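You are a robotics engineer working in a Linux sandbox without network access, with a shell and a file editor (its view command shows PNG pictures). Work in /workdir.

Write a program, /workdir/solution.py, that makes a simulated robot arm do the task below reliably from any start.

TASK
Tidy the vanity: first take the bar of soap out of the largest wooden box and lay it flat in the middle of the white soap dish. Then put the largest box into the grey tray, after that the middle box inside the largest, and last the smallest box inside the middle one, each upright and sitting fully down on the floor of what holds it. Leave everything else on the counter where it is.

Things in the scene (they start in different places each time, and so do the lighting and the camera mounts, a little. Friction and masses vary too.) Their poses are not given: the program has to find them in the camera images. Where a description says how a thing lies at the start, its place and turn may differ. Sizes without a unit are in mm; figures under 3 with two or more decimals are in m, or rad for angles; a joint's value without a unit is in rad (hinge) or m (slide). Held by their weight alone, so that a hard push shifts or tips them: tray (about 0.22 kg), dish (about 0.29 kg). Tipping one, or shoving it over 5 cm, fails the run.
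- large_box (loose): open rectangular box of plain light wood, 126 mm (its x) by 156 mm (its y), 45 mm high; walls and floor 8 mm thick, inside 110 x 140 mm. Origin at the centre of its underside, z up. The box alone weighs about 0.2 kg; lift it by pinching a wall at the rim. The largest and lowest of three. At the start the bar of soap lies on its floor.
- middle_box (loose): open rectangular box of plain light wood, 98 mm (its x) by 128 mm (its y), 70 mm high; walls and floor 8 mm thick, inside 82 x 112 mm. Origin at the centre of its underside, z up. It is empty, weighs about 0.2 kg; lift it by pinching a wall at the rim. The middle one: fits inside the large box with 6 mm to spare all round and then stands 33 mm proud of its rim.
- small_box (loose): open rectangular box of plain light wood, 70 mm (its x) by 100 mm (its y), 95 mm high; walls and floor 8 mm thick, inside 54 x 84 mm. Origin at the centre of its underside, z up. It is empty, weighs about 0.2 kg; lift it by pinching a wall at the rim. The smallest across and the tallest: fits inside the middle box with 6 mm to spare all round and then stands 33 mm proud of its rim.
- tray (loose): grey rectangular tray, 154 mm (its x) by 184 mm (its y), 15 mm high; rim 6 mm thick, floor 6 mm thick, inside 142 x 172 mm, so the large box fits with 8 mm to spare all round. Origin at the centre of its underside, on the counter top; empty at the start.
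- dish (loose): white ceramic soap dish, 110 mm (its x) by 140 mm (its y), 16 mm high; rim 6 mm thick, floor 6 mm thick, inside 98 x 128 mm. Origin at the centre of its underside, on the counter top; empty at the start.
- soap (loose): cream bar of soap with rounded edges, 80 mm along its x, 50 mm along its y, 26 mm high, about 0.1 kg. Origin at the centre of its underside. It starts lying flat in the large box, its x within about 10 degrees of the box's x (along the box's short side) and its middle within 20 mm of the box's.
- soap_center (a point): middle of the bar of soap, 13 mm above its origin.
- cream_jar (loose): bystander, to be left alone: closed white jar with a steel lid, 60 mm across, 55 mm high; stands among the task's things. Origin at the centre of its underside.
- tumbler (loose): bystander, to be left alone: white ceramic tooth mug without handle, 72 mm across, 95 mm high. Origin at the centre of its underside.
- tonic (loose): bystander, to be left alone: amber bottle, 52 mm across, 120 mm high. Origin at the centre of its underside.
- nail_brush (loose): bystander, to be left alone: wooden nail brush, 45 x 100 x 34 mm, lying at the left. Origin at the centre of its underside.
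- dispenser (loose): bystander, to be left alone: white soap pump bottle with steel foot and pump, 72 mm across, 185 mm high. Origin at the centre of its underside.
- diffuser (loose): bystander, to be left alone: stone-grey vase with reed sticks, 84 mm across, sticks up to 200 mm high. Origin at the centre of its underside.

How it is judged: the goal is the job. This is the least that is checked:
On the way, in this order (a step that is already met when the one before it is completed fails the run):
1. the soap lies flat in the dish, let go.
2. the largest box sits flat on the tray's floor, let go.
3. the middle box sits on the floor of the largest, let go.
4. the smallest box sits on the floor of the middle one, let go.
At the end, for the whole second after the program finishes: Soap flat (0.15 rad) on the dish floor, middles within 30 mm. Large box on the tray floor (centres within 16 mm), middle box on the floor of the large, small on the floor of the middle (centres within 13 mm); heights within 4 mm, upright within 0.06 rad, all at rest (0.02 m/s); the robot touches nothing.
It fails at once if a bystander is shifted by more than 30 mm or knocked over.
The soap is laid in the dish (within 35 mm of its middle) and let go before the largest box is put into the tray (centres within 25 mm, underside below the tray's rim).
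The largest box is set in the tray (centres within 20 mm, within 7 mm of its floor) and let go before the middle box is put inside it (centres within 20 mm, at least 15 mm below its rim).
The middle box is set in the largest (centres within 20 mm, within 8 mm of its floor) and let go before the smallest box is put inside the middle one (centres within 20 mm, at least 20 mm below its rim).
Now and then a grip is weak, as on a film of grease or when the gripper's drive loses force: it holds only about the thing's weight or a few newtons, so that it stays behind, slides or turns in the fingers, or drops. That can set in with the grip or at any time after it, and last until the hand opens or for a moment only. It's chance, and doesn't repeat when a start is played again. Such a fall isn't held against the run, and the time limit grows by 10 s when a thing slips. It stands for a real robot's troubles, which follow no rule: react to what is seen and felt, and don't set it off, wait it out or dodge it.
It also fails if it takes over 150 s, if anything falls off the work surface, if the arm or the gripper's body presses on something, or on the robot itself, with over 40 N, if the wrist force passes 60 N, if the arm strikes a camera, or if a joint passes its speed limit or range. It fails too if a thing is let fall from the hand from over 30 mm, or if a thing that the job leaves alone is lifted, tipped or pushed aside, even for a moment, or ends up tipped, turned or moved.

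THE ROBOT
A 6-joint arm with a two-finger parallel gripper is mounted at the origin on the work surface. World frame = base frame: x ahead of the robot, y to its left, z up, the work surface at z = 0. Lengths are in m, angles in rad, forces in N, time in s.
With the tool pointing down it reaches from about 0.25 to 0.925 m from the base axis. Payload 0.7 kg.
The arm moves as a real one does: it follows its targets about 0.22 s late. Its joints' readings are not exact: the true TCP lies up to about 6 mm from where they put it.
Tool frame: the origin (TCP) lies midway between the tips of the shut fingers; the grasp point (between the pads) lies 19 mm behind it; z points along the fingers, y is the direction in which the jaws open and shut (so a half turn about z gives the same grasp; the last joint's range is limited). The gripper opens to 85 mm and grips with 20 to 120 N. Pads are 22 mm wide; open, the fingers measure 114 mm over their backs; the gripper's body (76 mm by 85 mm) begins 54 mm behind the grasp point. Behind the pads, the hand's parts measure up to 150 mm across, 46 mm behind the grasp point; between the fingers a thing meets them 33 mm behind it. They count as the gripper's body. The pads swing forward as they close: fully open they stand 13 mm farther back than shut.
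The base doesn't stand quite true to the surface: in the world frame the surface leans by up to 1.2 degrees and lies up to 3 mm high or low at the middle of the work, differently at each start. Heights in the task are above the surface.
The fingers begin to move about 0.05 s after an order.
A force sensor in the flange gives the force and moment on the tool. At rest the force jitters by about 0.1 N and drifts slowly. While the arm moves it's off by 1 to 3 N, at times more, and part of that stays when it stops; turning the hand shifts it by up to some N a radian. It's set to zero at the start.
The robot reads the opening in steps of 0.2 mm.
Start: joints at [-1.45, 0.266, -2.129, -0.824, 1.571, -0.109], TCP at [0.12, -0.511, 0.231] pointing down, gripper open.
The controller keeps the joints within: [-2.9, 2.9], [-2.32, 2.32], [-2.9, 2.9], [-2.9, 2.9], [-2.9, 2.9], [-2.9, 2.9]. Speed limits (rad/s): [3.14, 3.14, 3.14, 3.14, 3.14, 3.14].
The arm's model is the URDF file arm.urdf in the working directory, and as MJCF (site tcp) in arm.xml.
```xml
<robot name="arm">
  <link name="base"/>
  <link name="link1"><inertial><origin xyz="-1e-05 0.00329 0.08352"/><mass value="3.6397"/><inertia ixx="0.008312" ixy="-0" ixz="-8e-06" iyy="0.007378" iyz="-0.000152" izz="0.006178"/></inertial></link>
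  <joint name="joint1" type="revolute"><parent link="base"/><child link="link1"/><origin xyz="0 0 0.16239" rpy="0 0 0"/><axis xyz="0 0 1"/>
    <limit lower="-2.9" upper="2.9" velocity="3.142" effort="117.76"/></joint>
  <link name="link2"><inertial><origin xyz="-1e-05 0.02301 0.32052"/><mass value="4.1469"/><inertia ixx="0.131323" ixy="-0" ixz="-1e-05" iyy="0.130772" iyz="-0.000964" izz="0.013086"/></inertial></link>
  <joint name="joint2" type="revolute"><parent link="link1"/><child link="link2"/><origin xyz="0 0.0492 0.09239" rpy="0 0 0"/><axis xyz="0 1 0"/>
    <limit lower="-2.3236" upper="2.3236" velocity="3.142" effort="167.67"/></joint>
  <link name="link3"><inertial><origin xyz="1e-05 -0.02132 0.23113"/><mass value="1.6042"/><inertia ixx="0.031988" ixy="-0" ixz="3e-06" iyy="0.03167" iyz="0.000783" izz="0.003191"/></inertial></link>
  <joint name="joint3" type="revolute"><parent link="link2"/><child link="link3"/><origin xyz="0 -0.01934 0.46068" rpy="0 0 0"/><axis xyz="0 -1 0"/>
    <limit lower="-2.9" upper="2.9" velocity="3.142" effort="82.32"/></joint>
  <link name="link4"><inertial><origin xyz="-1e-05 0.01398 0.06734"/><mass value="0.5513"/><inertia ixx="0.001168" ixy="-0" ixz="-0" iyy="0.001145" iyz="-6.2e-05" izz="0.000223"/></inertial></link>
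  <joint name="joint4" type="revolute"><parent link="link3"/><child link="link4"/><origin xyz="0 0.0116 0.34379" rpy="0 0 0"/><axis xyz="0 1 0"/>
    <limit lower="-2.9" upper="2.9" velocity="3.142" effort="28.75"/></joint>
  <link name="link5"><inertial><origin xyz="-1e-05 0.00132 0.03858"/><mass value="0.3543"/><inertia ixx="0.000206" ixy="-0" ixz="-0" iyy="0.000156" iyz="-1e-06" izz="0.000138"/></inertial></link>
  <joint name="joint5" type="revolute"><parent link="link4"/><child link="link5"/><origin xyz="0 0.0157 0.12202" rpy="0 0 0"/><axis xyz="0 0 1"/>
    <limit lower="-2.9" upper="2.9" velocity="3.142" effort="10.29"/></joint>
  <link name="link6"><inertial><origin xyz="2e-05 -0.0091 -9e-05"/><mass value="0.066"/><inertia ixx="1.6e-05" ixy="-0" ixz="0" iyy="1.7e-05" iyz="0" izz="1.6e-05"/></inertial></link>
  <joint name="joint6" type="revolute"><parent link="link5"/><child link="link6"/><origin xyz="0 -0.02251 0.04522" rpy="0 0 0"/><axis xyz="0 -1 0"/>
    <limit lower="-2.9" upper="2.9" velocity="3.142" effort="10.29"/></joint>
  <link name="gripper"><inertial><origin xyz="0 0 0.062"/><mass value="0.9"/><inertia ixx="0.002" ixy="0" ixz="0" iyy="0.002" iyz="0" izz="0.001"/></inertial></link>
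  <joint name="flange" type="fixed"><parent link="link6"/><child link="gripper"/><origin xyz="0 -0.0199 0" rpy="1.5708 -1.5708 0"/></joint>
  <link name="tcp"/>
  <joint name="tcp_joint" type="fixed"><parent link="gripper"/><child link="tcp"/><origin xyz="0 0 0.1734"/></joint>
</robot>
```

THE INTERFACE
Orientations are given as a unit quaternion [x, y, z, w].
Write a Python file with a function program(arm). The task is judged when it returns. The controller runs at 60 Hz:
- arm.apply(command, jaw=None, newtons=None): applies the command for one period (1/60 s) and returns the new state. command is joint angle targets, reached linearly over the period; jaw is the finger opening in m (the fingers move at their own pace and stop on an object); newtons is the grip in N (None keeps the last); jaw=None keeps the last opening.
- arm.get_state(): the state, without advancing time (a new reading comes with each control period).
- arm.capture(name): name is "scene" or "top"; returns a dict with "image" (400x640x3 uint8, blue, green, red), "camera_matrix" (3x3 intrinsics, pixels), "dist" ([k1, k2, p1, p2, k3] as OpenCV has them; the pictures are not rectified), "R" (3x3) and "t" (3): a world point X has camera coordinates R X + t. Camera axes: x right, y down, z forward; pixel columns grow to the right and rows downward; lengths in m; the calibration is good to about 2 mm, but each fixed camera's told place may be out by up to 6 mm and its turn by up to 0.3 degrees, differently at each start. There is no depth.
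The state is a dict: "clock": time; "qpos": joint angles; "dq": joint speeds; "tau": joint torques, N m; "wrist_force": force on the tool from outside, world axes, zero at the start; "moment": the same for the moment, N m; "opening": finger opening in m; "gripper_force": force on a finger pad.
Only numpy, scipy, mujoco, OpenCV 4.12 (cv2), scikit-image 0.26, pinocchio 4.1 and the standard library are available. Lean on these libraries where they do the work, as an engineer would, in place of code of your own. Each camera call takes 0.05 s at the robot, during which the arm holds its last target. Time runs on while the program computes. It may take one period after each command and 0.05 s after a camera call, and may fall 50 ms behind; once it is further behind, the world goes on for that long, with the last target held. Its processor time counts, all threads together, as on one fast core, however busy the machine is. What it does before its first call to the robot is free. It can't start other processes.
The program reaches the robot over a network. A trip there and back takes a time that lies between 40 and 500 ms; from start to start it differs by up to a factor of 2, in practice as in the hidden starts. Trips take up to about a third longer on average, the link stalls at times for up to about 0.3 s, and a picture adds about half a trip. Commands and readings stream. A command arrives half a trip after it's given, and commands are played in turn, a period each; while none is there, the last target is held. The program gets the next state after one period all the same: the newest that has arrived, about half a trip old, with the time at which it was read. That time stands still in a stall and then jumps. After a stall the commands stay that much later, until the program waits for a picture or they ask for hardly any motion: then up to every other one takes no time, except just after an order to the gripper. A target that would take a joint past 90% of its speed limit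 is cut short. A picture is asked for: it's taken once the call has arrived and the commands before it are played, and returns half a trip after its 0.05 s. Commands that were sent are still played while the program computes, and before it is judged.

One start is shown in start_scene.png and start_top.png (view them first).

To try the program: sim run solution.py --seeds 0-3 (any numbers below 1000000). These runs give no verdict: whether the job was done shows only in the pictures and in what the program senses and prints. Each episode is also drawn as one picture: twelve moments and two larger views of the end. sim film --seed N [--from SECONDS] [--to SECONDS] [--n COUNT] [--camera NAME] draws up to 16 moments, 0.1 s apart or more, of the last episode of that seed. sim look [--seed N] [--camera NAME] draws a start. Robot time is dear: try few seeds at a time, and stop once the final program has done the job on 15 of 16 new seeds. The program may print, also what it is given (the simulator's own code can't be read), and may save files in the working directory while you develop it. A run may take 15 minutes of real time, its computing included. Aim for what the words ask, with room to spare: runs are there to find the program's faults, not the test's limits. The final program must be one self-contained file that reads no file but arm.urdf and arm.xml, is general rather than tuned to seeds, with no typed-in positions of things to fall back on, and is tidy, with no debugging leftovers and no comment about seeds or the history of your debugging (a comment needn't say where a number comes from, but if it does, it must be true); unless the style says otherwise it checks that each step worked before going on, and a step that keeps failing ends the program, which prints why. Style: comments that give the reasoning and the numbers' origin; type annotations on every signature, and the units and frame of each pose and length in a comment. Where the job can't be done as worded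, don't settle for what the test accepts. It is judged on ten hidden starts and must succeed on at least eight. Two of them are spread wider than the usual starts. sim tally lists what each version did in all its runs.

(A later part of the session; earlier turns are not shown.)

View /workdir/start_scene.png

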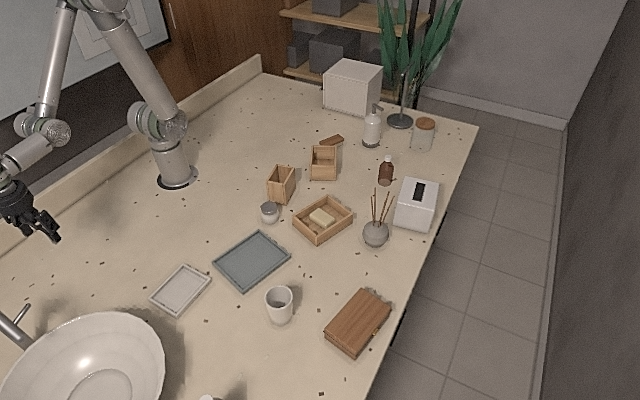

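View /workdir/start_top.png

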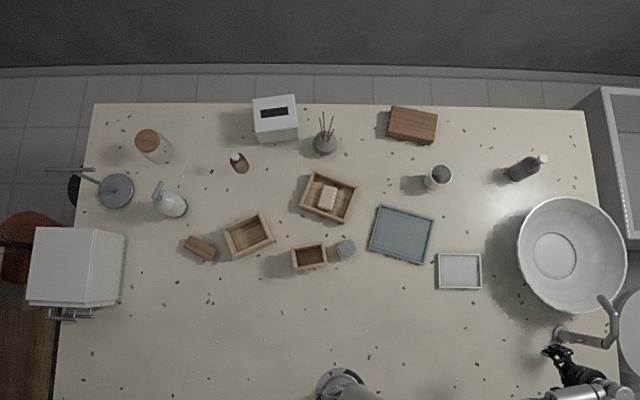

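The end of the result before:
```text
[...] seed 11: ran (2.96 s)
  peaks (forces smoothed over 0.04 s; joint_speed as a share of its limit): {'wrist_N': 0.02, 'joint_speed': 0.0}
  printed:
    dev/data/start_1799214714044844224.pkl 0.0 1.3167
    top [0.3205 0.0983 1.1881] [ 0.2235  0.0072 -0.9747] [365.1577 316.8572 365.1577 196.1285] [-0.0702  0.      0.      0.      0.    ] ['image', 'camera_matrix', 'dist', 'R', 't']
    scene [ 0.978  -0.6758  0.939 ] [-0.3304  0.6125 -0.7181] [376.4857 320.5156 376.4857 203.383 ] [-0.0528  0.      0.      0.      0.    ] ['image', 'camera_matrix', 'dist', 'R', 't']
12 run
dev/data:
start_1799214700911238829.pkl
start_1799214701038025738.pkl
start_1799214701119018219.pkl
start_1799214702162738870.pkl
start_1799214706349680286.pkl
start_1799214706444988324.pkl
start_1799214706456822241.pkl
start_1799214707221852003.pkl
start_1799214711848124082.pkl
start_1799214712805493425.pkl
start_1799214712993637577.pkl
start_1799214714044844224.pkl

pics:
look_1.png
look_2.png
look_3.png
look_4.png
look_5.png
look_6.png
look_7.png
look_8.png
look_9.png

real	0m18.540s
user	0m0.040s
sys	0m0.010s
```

```bash
cd /workdir/dev/data; i=0; for p in 702162738870:0 701119018219:1 700911238829:2 701038025738:3 706456822241:4 706349680286:5 706444988324:6 707221852003:7 711848124082:8 712805493425:9 712993637577:10 714044844224:11; do mv start_1799214${p%:*}.pkl s${p#*:}.pkl; done; cd ..; python -c "
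import cv2,pickle,numpy as np
rows=[]
for s,n,(x0,y0) in ((4,'top',(180,150)),(6,'scene',(220,120))):
    im=pickle.load(open(f'data/s{s}.pkl','rb'))['c'][n]['image'][y0:y0+130,x0:x0+130]
    y=cv2.cvtColor(im,cv2.COLOR_BGR2YCrCb).astype(float)
    f=im.astype(float)+5
    ch=np.clip((np.log(f[...,2]/f[...,0]))*300,0,255).astype('uint8')
    r=np.hstack([im,cv2.cvtColor(y[...,0].astype('uint8'),8),cv2.cvtColor(ch,8)])
    rows.append(cv2.resize(r,None,fx=5,fy=5,interpolation=cv2.INTER_NEAREST))
cv2.imwrite('/tmp/a.png',np.vstack(rows))
ims=[pickle.load(open(f'data/s{s}.pkl','rb'))['c']['scene']['image'][90:360,110:470] for s in range(12)]
cv2.imwrite('/tmp/b.png',cv2.resize(np.vstack([np.hstack(ims[i:i+4]) for i in (0,4,8)]),None,fx=1.35,fy=1.35))
"
```

View /tmp/a.png

View /tmp/b.png

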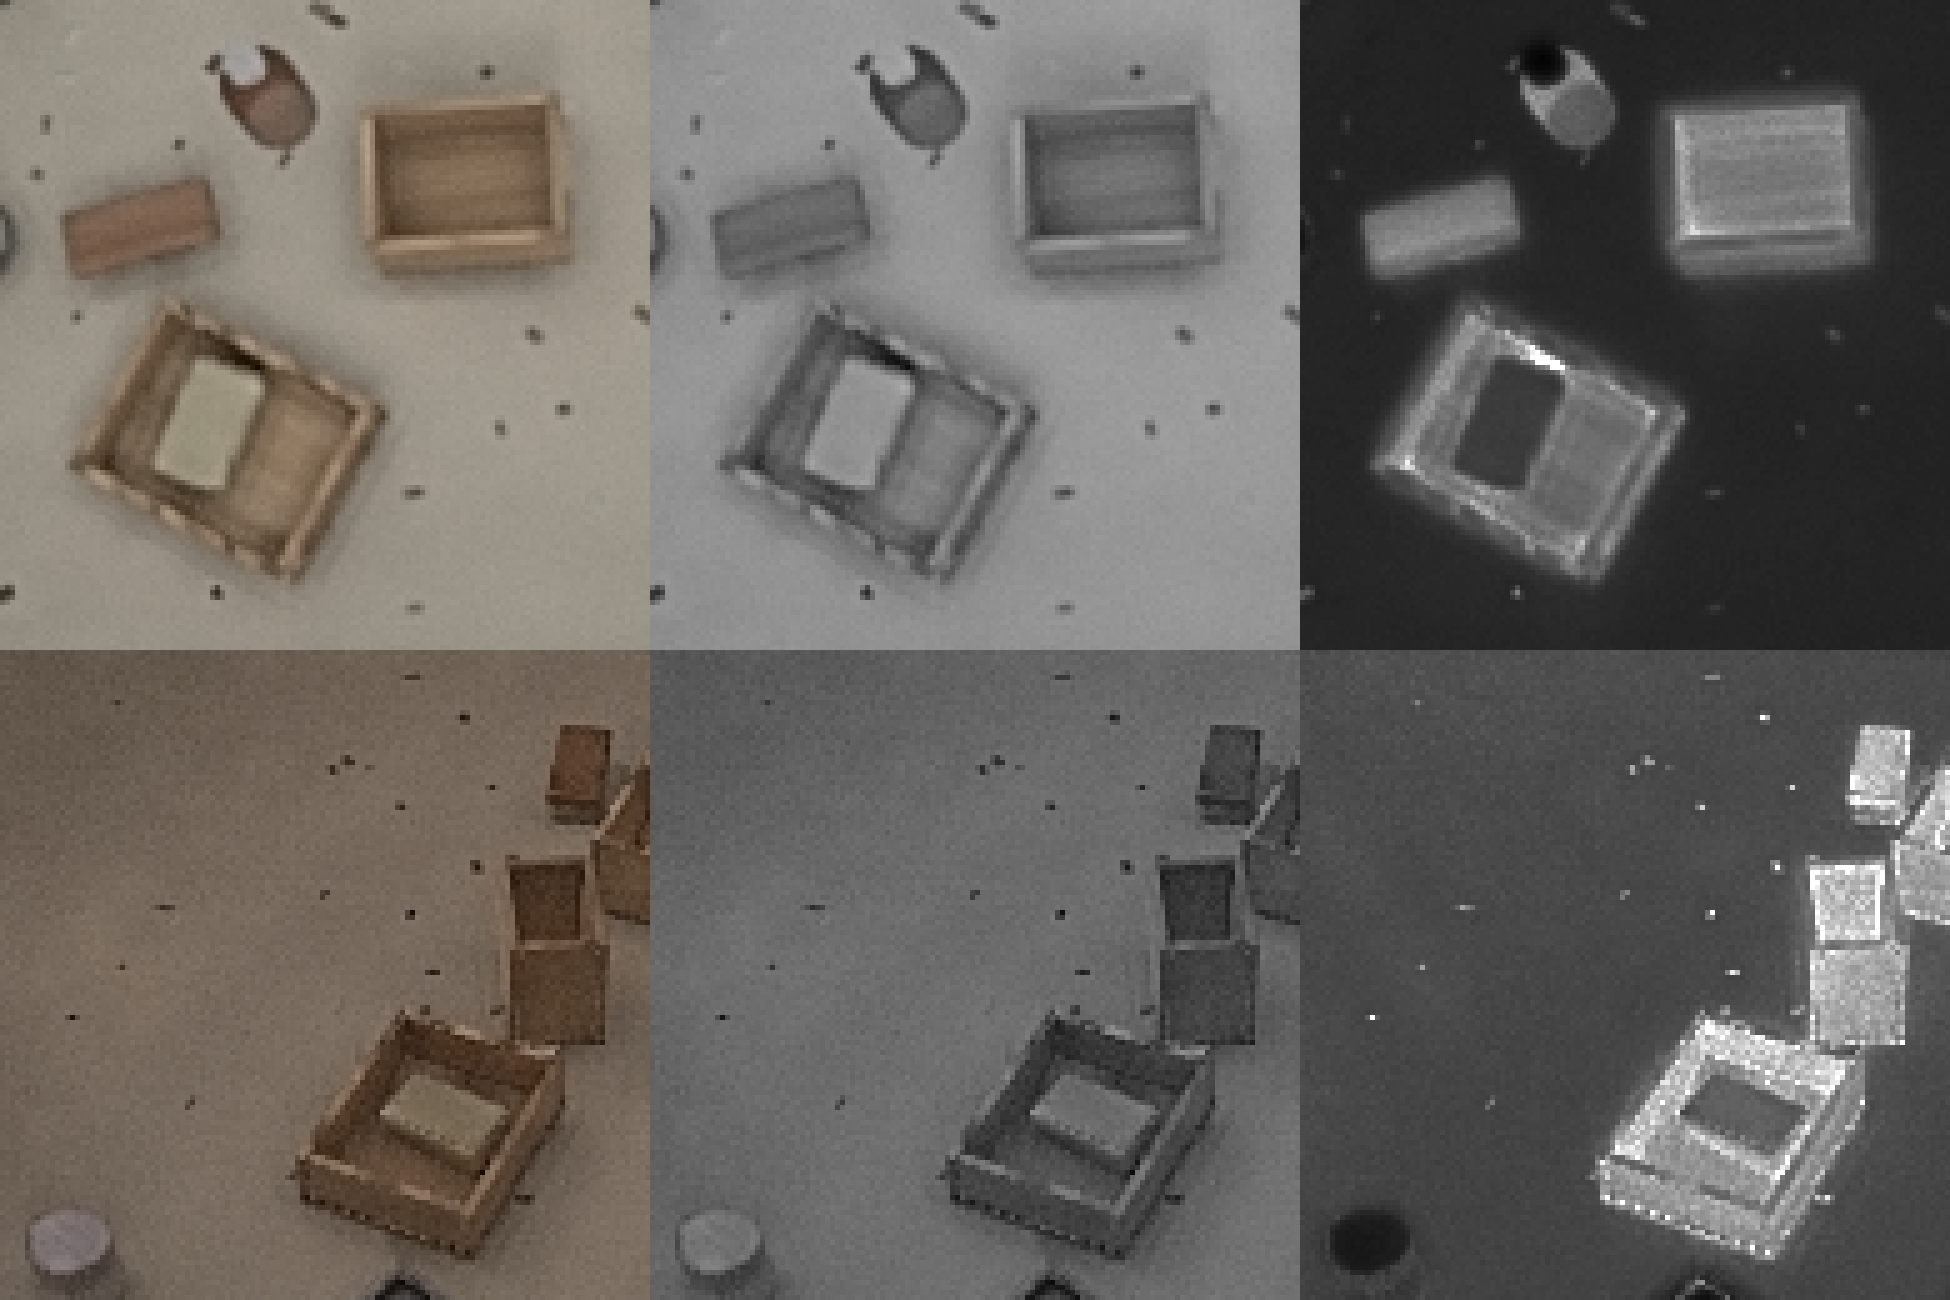

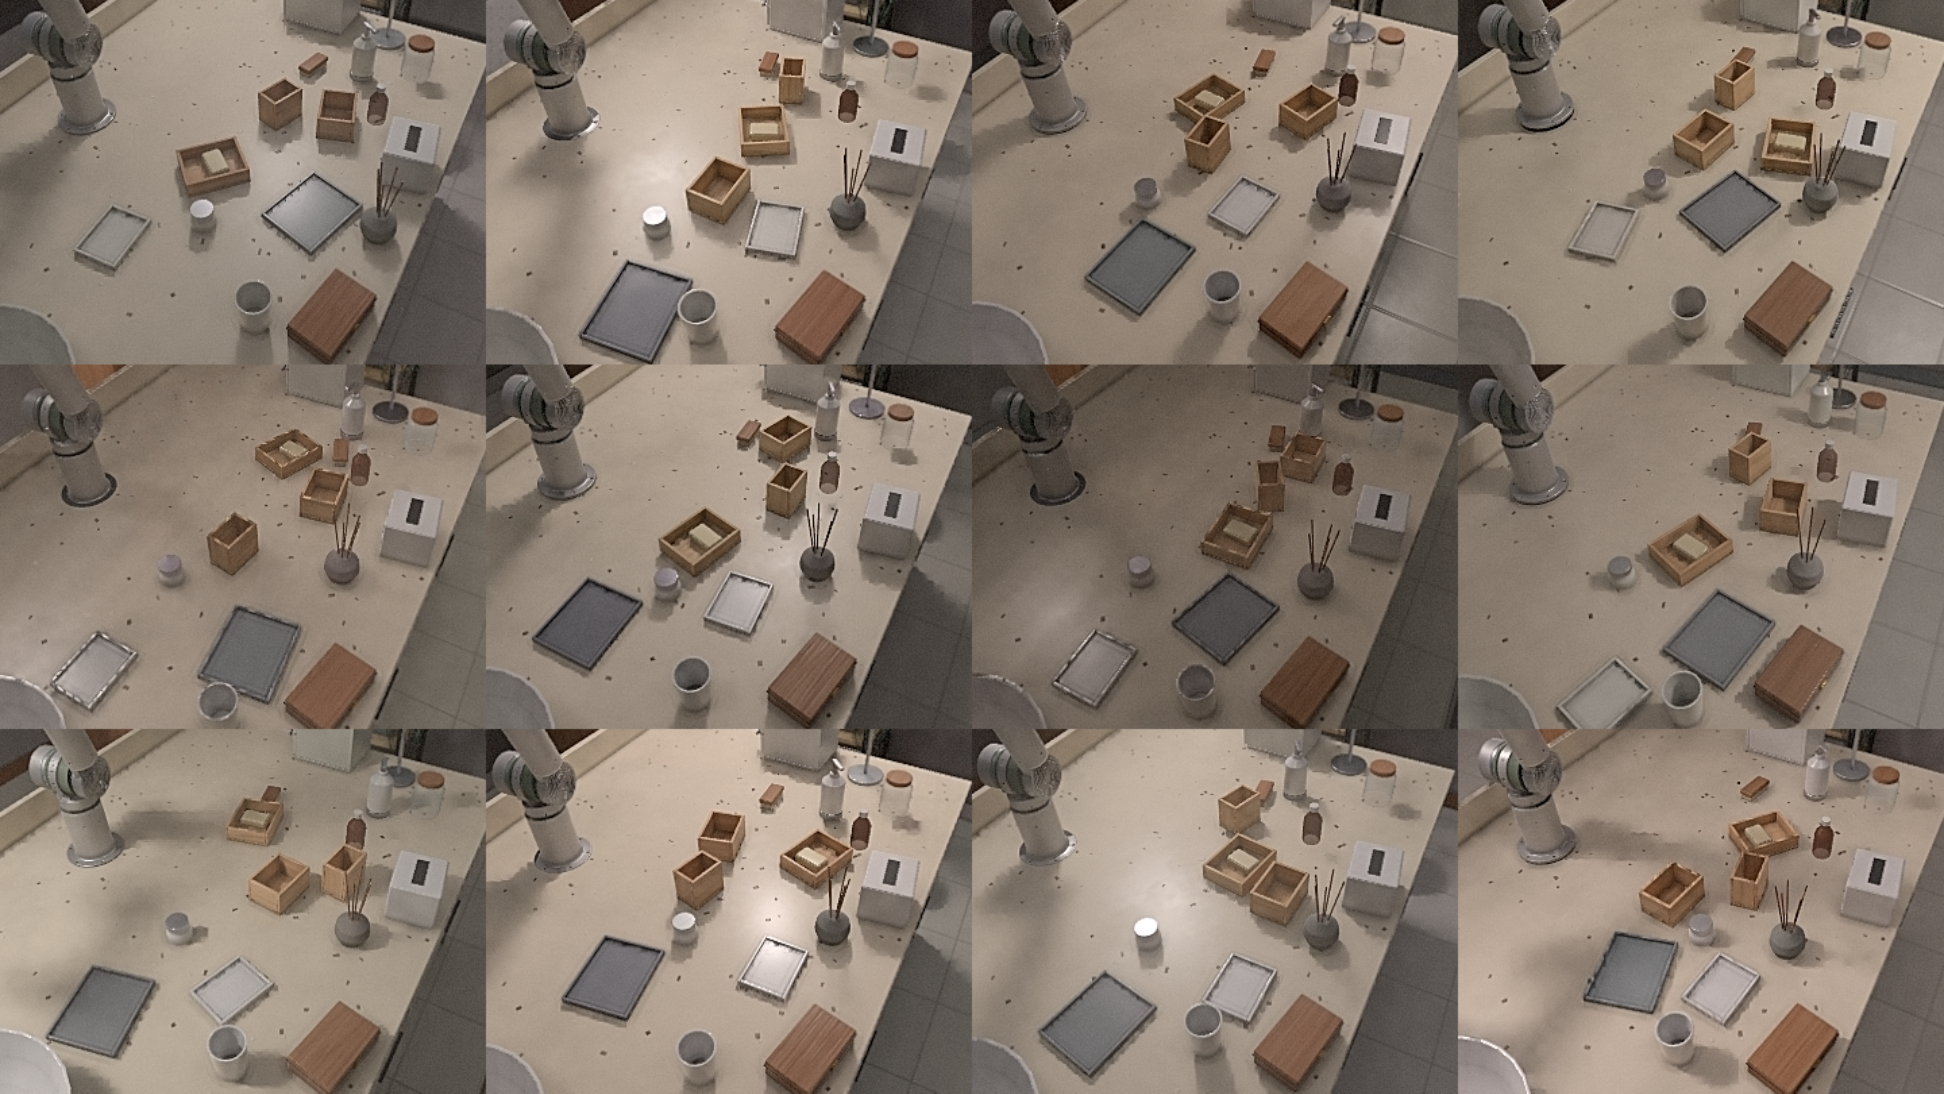

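```bash
cd /workdir; cat > dev/explore.py <<'E'
import pickle, time, numpy as np, mujoco
from scipy.spatial.transform import Rotation as Rot, Slerp
m=mujoco.MjModel.from_xml_path('arm.xml'); d=mujoco.MjData(m)
def fk(q):
    d.qpos[:]=q; mujoco.mj_kinematics(m,d); return d.site_xpos[0].copy(), d.site_xmat[0].reshape(3,3).copy()
def ik(p,R,q):
    q=q.copy(); J=np.zeros((6,6))
    for _ in range(4):
        pp,RR=fk(q); mujoco.mj_comPos(m,d); mujoco.mj_jacSite(m,d,J[:3],J[3:],0)
        q+=np.linalg.solve(J,np.r_[p-pp,Rot.from_matrix(R@RR.T).as_rotvec()])
    return q
def down(yaw):
    y=np.array([np.cos(yaw),np.sin(yaw),0]); z=np.array([0,0,-1.]); return np.c_[np.cross(y,z),y,z]
def program(arm):
    s=arm.get_state(); q=np.array(s['qpos']); log=[]; shots=[]
    print(fk(q), s)
    def step(jaw=None):
        s=arm.apply(q,jaw); log.append((q.copy(),s)); return s
    def move(p,R,T,jaw=None):
        nonlocal q
        p0,R0=fk(q); sl=Slerp([0,1],Rot.from_matrix([R0,R])); n=int(T*60)
        for i in range(1,n+1):
            u=i/n; u=u**3*(10-15*u+6*u*u)
            q=ik(p0+(np.array(p)-p0)*u,sl(u).as_matrix(),q); step(jaw)
    def shot():
        for _ in range(45): step()
        c={n:arm.capture(n) for n in ('top','scene')}
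        s=step(); shots.append(dict(c=c,s=s,q=q.copy())); print(np.round(q,2),np.round(np.array(s['qpos'])-q,4),s['clock'],s['opening'],np.round(s['wrist_force'],2))
    shot()
    move([.35,-.3,.22],down(np.pi/2*np.sign(fk(q)[1][1,1])),2.0)
    Rb=fk(q)[1]
    move([.42,-.3,.10],Rb,1.2); shot()
    move([.45,.05,.15],Rb,1.8,0.06); shot()
    move([.5,.3,.16],Rb,1.6,0.06); shot()
    for p,tilt,yaw,jaw in (([.5,.3,.16],.7,0,.06),([.55,0,.15],.7,0,.06),([.55,0,.15],.7,0,.0),([.55,0,.15],.7,.8,.085),([.55,-.25,.15],.7,0,.03)):
        move(p,Rot.from_rotvec([0,-tilt,0]).as_matrix()@Rb@Rot.from_rotvec([0,0,yaw]).as_matrix(),1.6,jaw); shot()
    pickle.dump(dict(log=log,shots=shots),open('dev/data/explore.pkl','wb'))
E
sim run dev/explore.py --seeds 1; python -c "
import cv2,pickle,numpy as np,sys
sys.path.insert(0,'dev')
from explore import fk
D=pickle.load(open('dev/data/explore.pkl','rb'))
t=[]
for sh in D['shots'][1:]:
    p,R=fk(sh['s']['qpos']); r=[]
    for n,c in sh['c'].items():
        uv=cv2.projectPoints(p[None],cv2.Rodrigues(c['R'])[0],c['t'],c['camera_matrix'],c['dist'])[0].ravel()
        im=cv2.resize(cv2.getRectSubPix(c['image'],(120,120),tuple(np.round(uv)+.5)),None,fx=4,fy=4,interpolation=cv2.INTER_CUBIC)
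        cv2.circle(im,(238,238),2,(0,0,255),-1); r.append(im)
    t.append(np.hstack(r))
cv2.imwrite('/tmp/a.png',np.vstack([np.hstack(t[i:i+2]) for i in (0,2,4,6)]))
"
```

View /tmp/a.png

```text
seed 1: ran (39.2 s)
  peaks (forces smoothed over 0.04 s; joint_speed as a share of its limit): {'wrist_N': 0.78, 'joint_speed': 0.43}
  printed:
    (array([ 0.1195374 , -0.51088445,  0.23079158]), array([[ 2.27764085e-01, -9.73716333e-01, -1.59861048e-04],
           [-9.73715443e-01, -2.27764094e-01,  1.32436567e-03],
           [-1.32596709e-03, -1.45983762e-04, -9.99999110e-01]])) {'clock': 0.0, 'qpos': array([-1.45010865,  0.26621101, -2.12906151, -0.82314261,  1.57079342,
           -0.1090969 ]), 'dq': array([-0.00033442,  0.00013517, -0.00091082, -0.00109105,  0.00091022,
            0.00087638]), 'tau': array([ 2.87844114e-01, -2.16298113e+01,  1.12816142e+01, -2.50774746e+00,
            2.12704012e-02,  3.99294742e-03]), 'wrist_force': array([0., 0., 0.]), 'moment': array([0.0086181 , 0.00574507, 0.00324739]), 'gripper_force': 0.0, 'opening': 0.085478}
    [-1.45  0.27 -2.13 -0.82  1.57 -0.11] [-0. -0. -0.  0. -0. -0.] 2.0917 0.085478 [-0.09  0.06 -0.02]
    [-0.73  0.56 -2.28 -1.27  1.57 -0.73] [-0.  0. -0. -0.  0. -0.] 7.8667 0.085478 [1.22 4.58 0.55]
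    [-0.02  0.35 -2.42 -1.21  1.57 -0.02] [-0.  0.  0. -0.  0.  0.] 12.2583 0.060039999999999996 [ 1.73  4.15 -0.14]
    [ 0.44  0.5  -2.05 -0.97  1.57  0.44] [ 0. -0.  0.  0.  0.  0.] 16.4583 0.060039999999999996 [ 0.76  3.53 -0.22]
    [ 0.57  0.81 -2.34 -2.2   1.21  0.46] [ 0. -0.  0.  0.  0.  0.] 20.5833 0.060039999999999996 [-0.98  3.43  1.35]
    [-0.14  0.9  -2.48 -2.51  1.66 -0.11] [ 0.      0.0008 -0.     -0.     -0.     -0.    ] 24.7 0.060039999999999996 [-0.81  4.85  1.54]
    [-0.14  0.9  -2.48 -2.51  1.66 -0.11] [-0.      0.0008  0.     -0.     -0.     -0.    ] 28.725 0.0 [-1.09  4.57  1.1 ]
    [-0.14  0.9  -2.48 -2.51  1.66  0.69] [ 0.     -0.0002 -0.     -0.      0.     -0.    ] 33.0583 0.085004 [-1.39  1.3   1.61]
    [-0.67  0.83 -2.32 -2.16  1.98 -0.54] [-0.  0.  0. -0.  0.  0.] 37.2833 0.030019999999999998 [-1.89  4.35  1.91]
seed 1 drawn, picture: /workdir/pics/film_13_1.png
1 run
```

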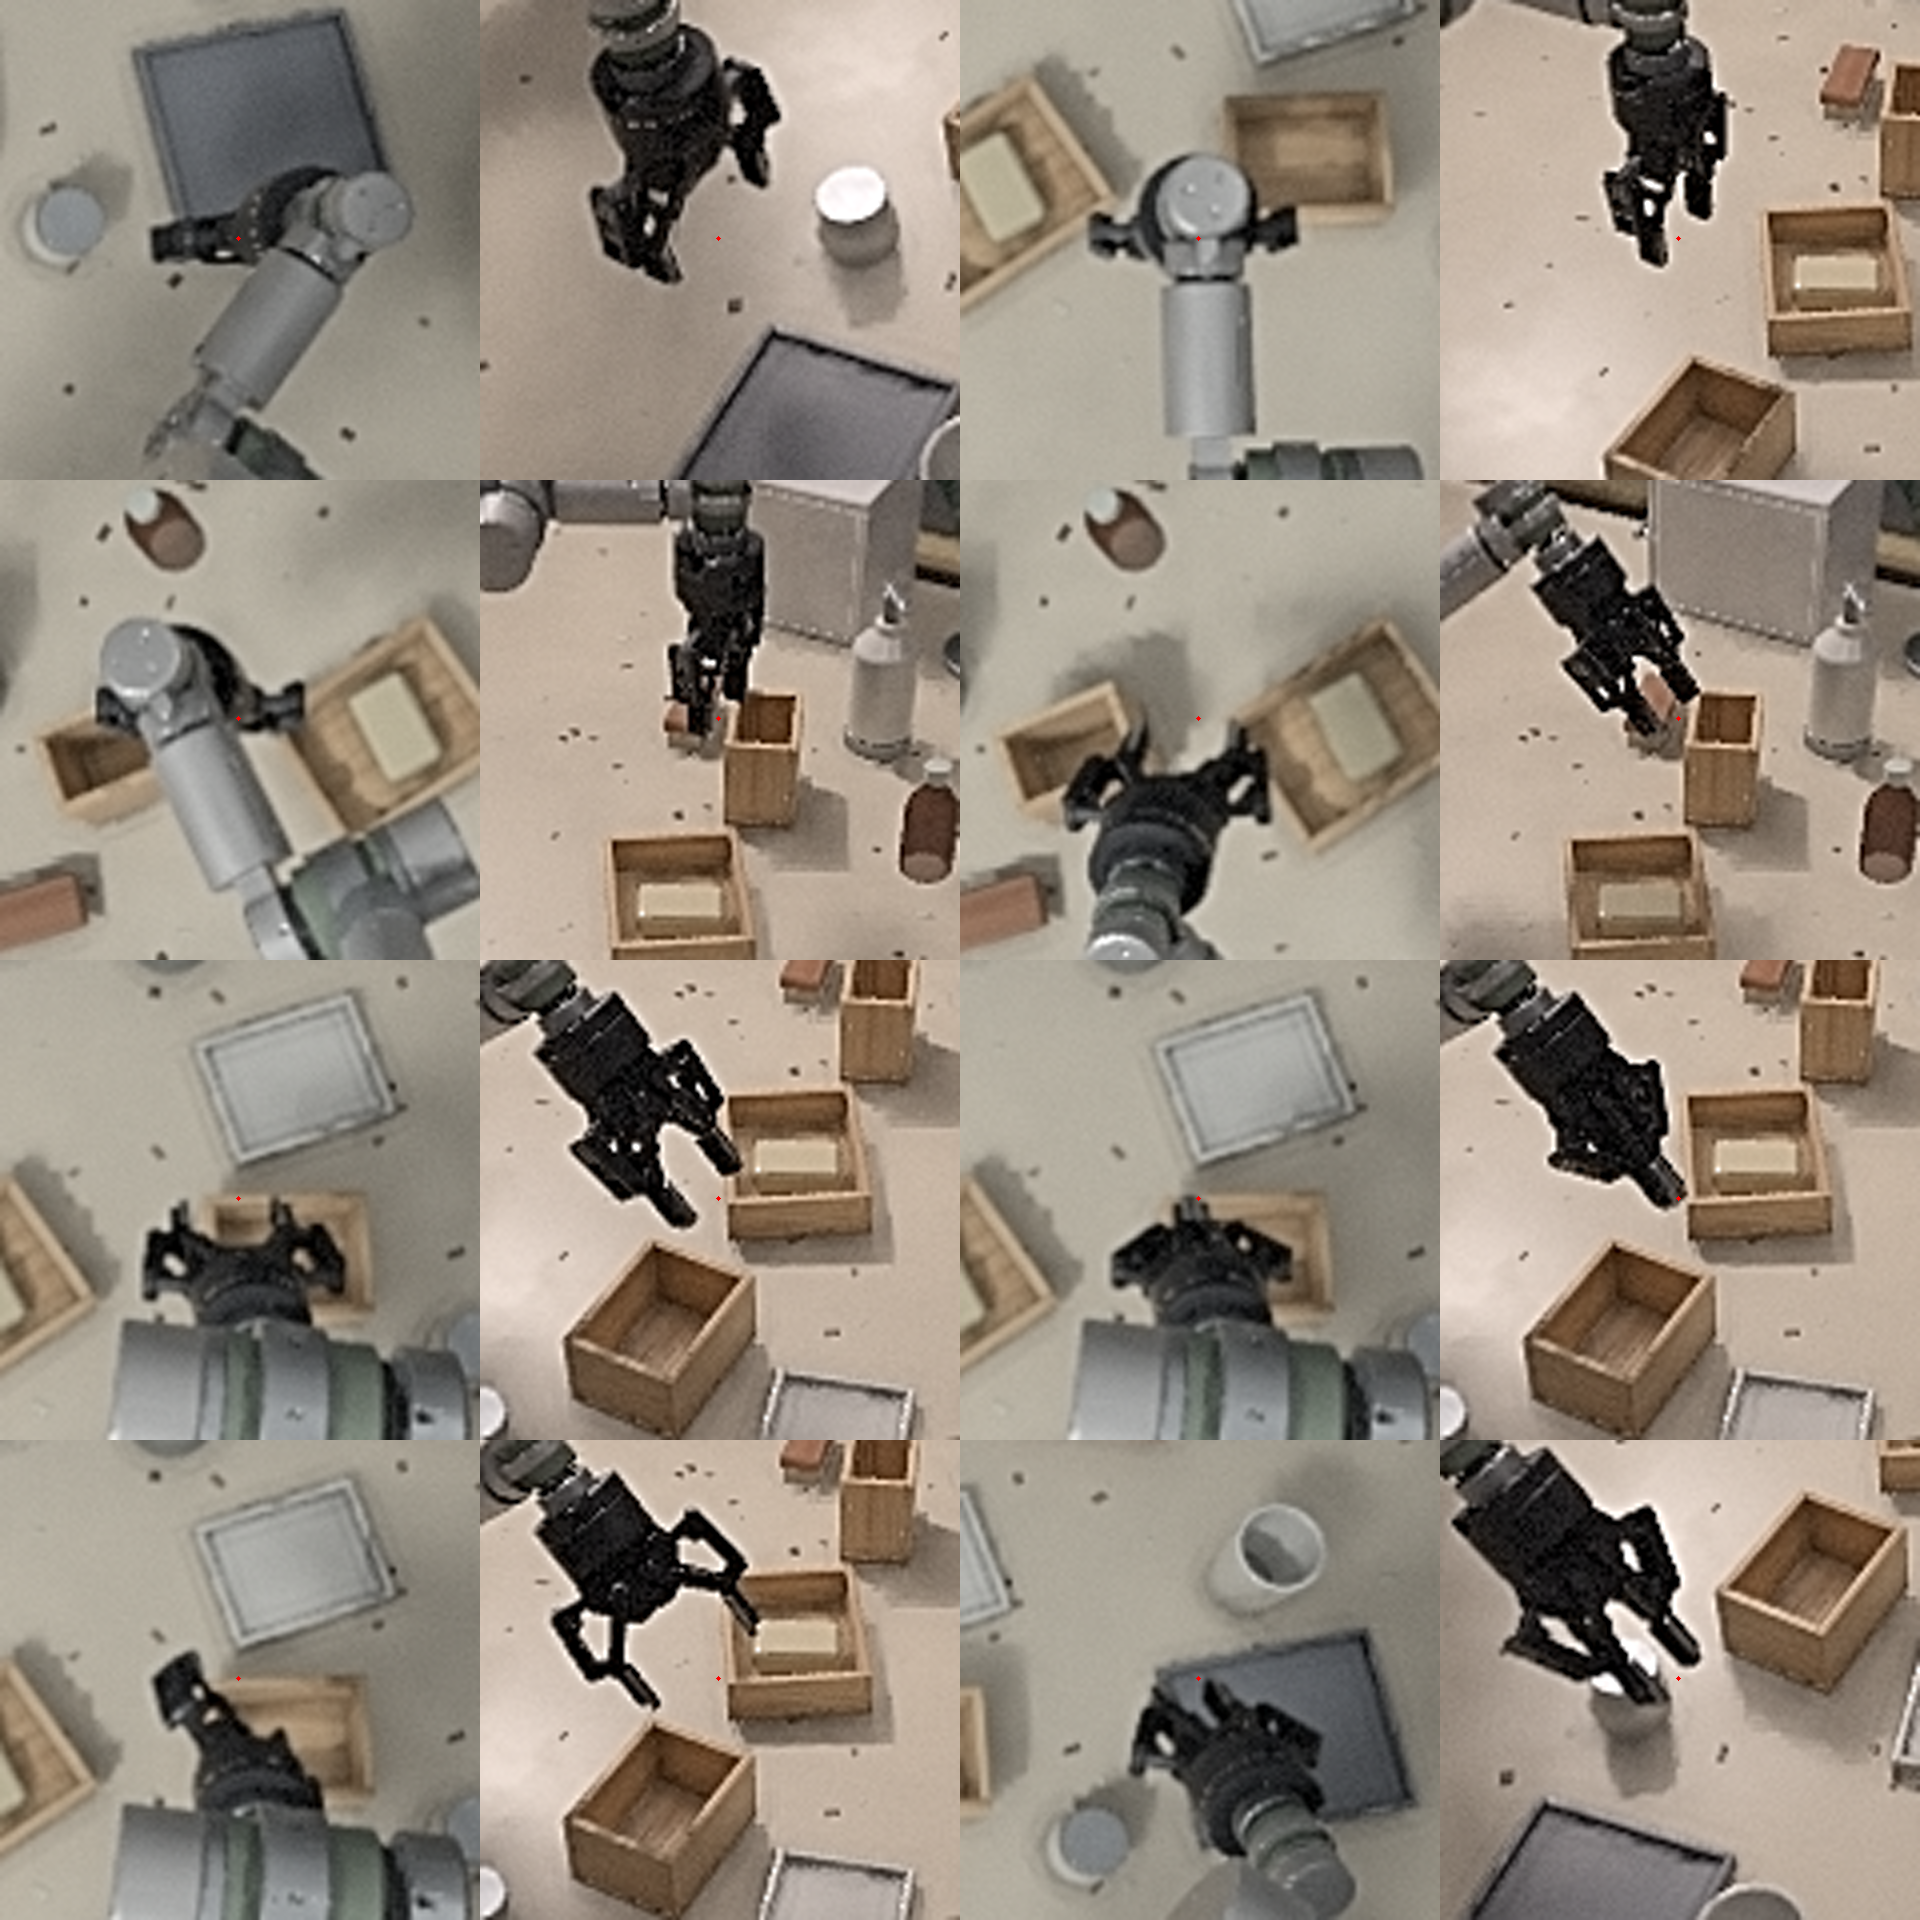

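```bash
cd /workdir; cat > dev/plot.py <<'E'
import cv2,numpy as np
def plot(t,rows,fn,W=1800,H=190):
    out=[]
    for name,Y in rows:
        Y=np.asarray(Y,float).reshape(len(t),-1); im=np.full((H,W,3),255,'uint8'); lo,hi=Y.min(),Y.max()+1e-9
        X=((t-t[0])/(t[-1]-t[0])*(W-70)+65)
        for s in np.arange(np.ceil(t[0]),t[-1],max(1,int((t[-1]-t[0])/40))):
            x=int((s-t[0])/(t[-1]-t[0])*(W-70)+65); cv2.line(im,(x,0),(x,H),(225,)*3); cv2.putText(im,f'{s:.0f}',(x,H-3),0,.35,(0,0,0))
        for v in np.linspace(lo,hi,5):
            y=int(H-15-(v-lo)/(hi-lo)*(H-30)); cv2.line(im,(65,y),(W,y),(225,)*3); cv2.putText(im,f'{v:.3g}',(2,y+4),0,.4,(0,0,0))
        for k,c in zip(range(Y.shape[1]),[(0,0,255),(0,160,0),(255,0,0),(0,160,200),(200,0,200),(0,0,0)]):
            cv2.polylines(im,[np.c_[X,H-15-(Y[:,k]-lo)/(hi-lo)*(H-30)].astype('int32')],False,c)
        cv2.putText(im,name,(70,12),0,.5,(0,0,0)); out.append(im)
    cv2.imwrite(fn,np.vstack(out))
E
python -c "
import pickle,numpy as np,sys
sys.path.insert(0,'dev')
from explore import fk
from plot import plot
D=pickle.load(open('dev/data/explore.pkl','rb'));L=D['log']
g=lambda k:np.array([s[k] for _,s in L])
t=np.arange(len(L))/60
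P=np.array([fk(q)[0] for q,_ in L]);Q=np.array([fk(q)[0] for q in g('qpos')])
plot(t,[('p',np.c_[P,Q]),('F',g('wrist_force')),('M',g('moment')),('tau',g('tau')),('open',g('opening')),('gf',g('gripper_force')),('dclock',np.minimum(np.diff(g('clock'),prepend=0),.3)),('dq',g('dq'))],'/tmp/a.png')
"
```

View /tmp/a.png

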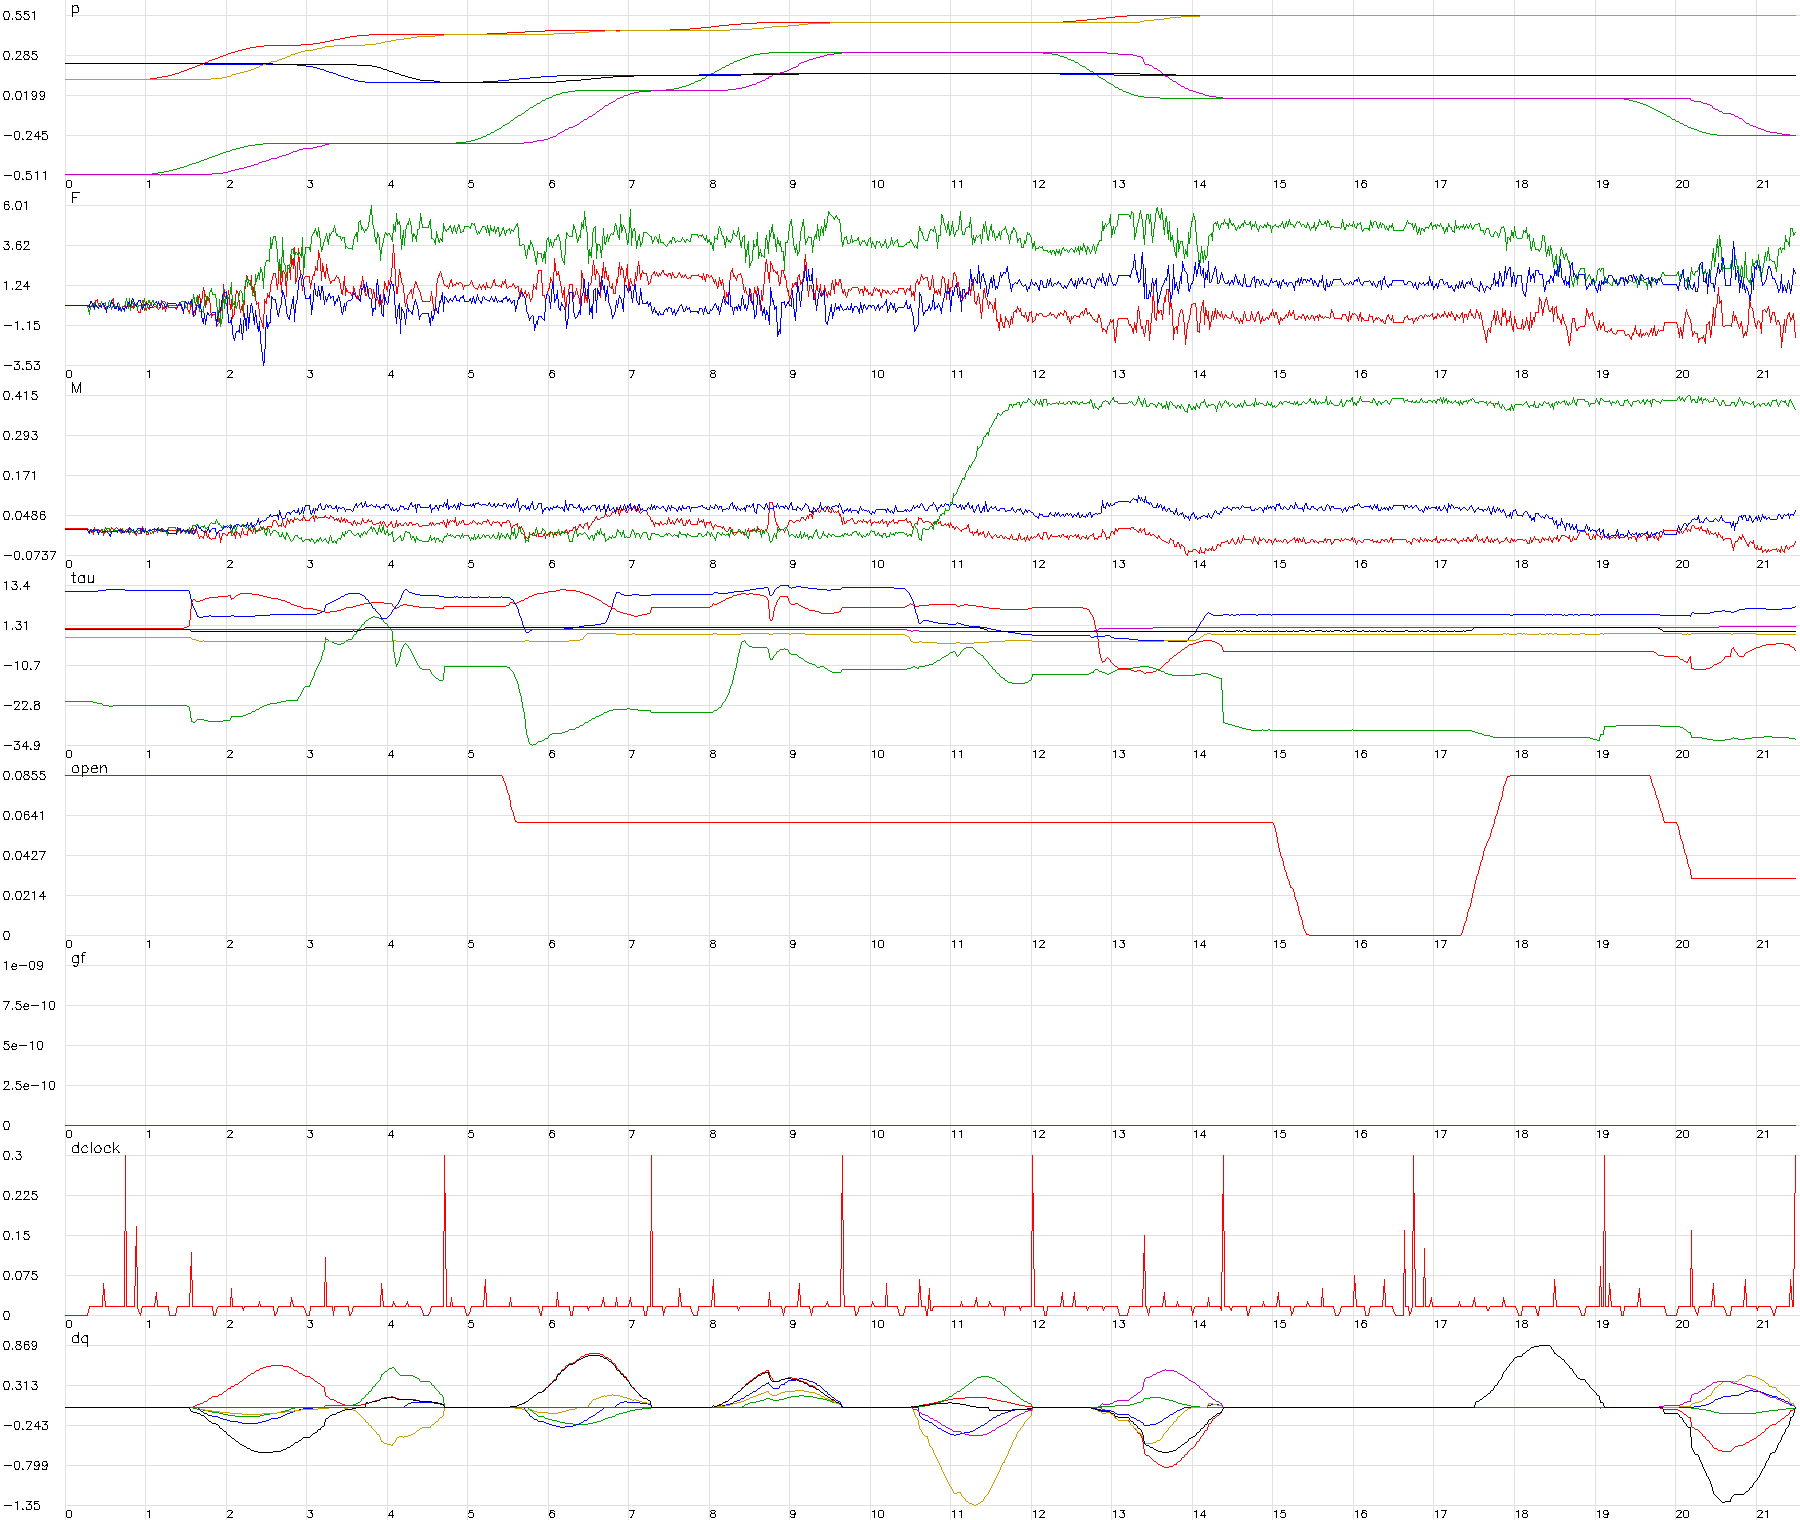

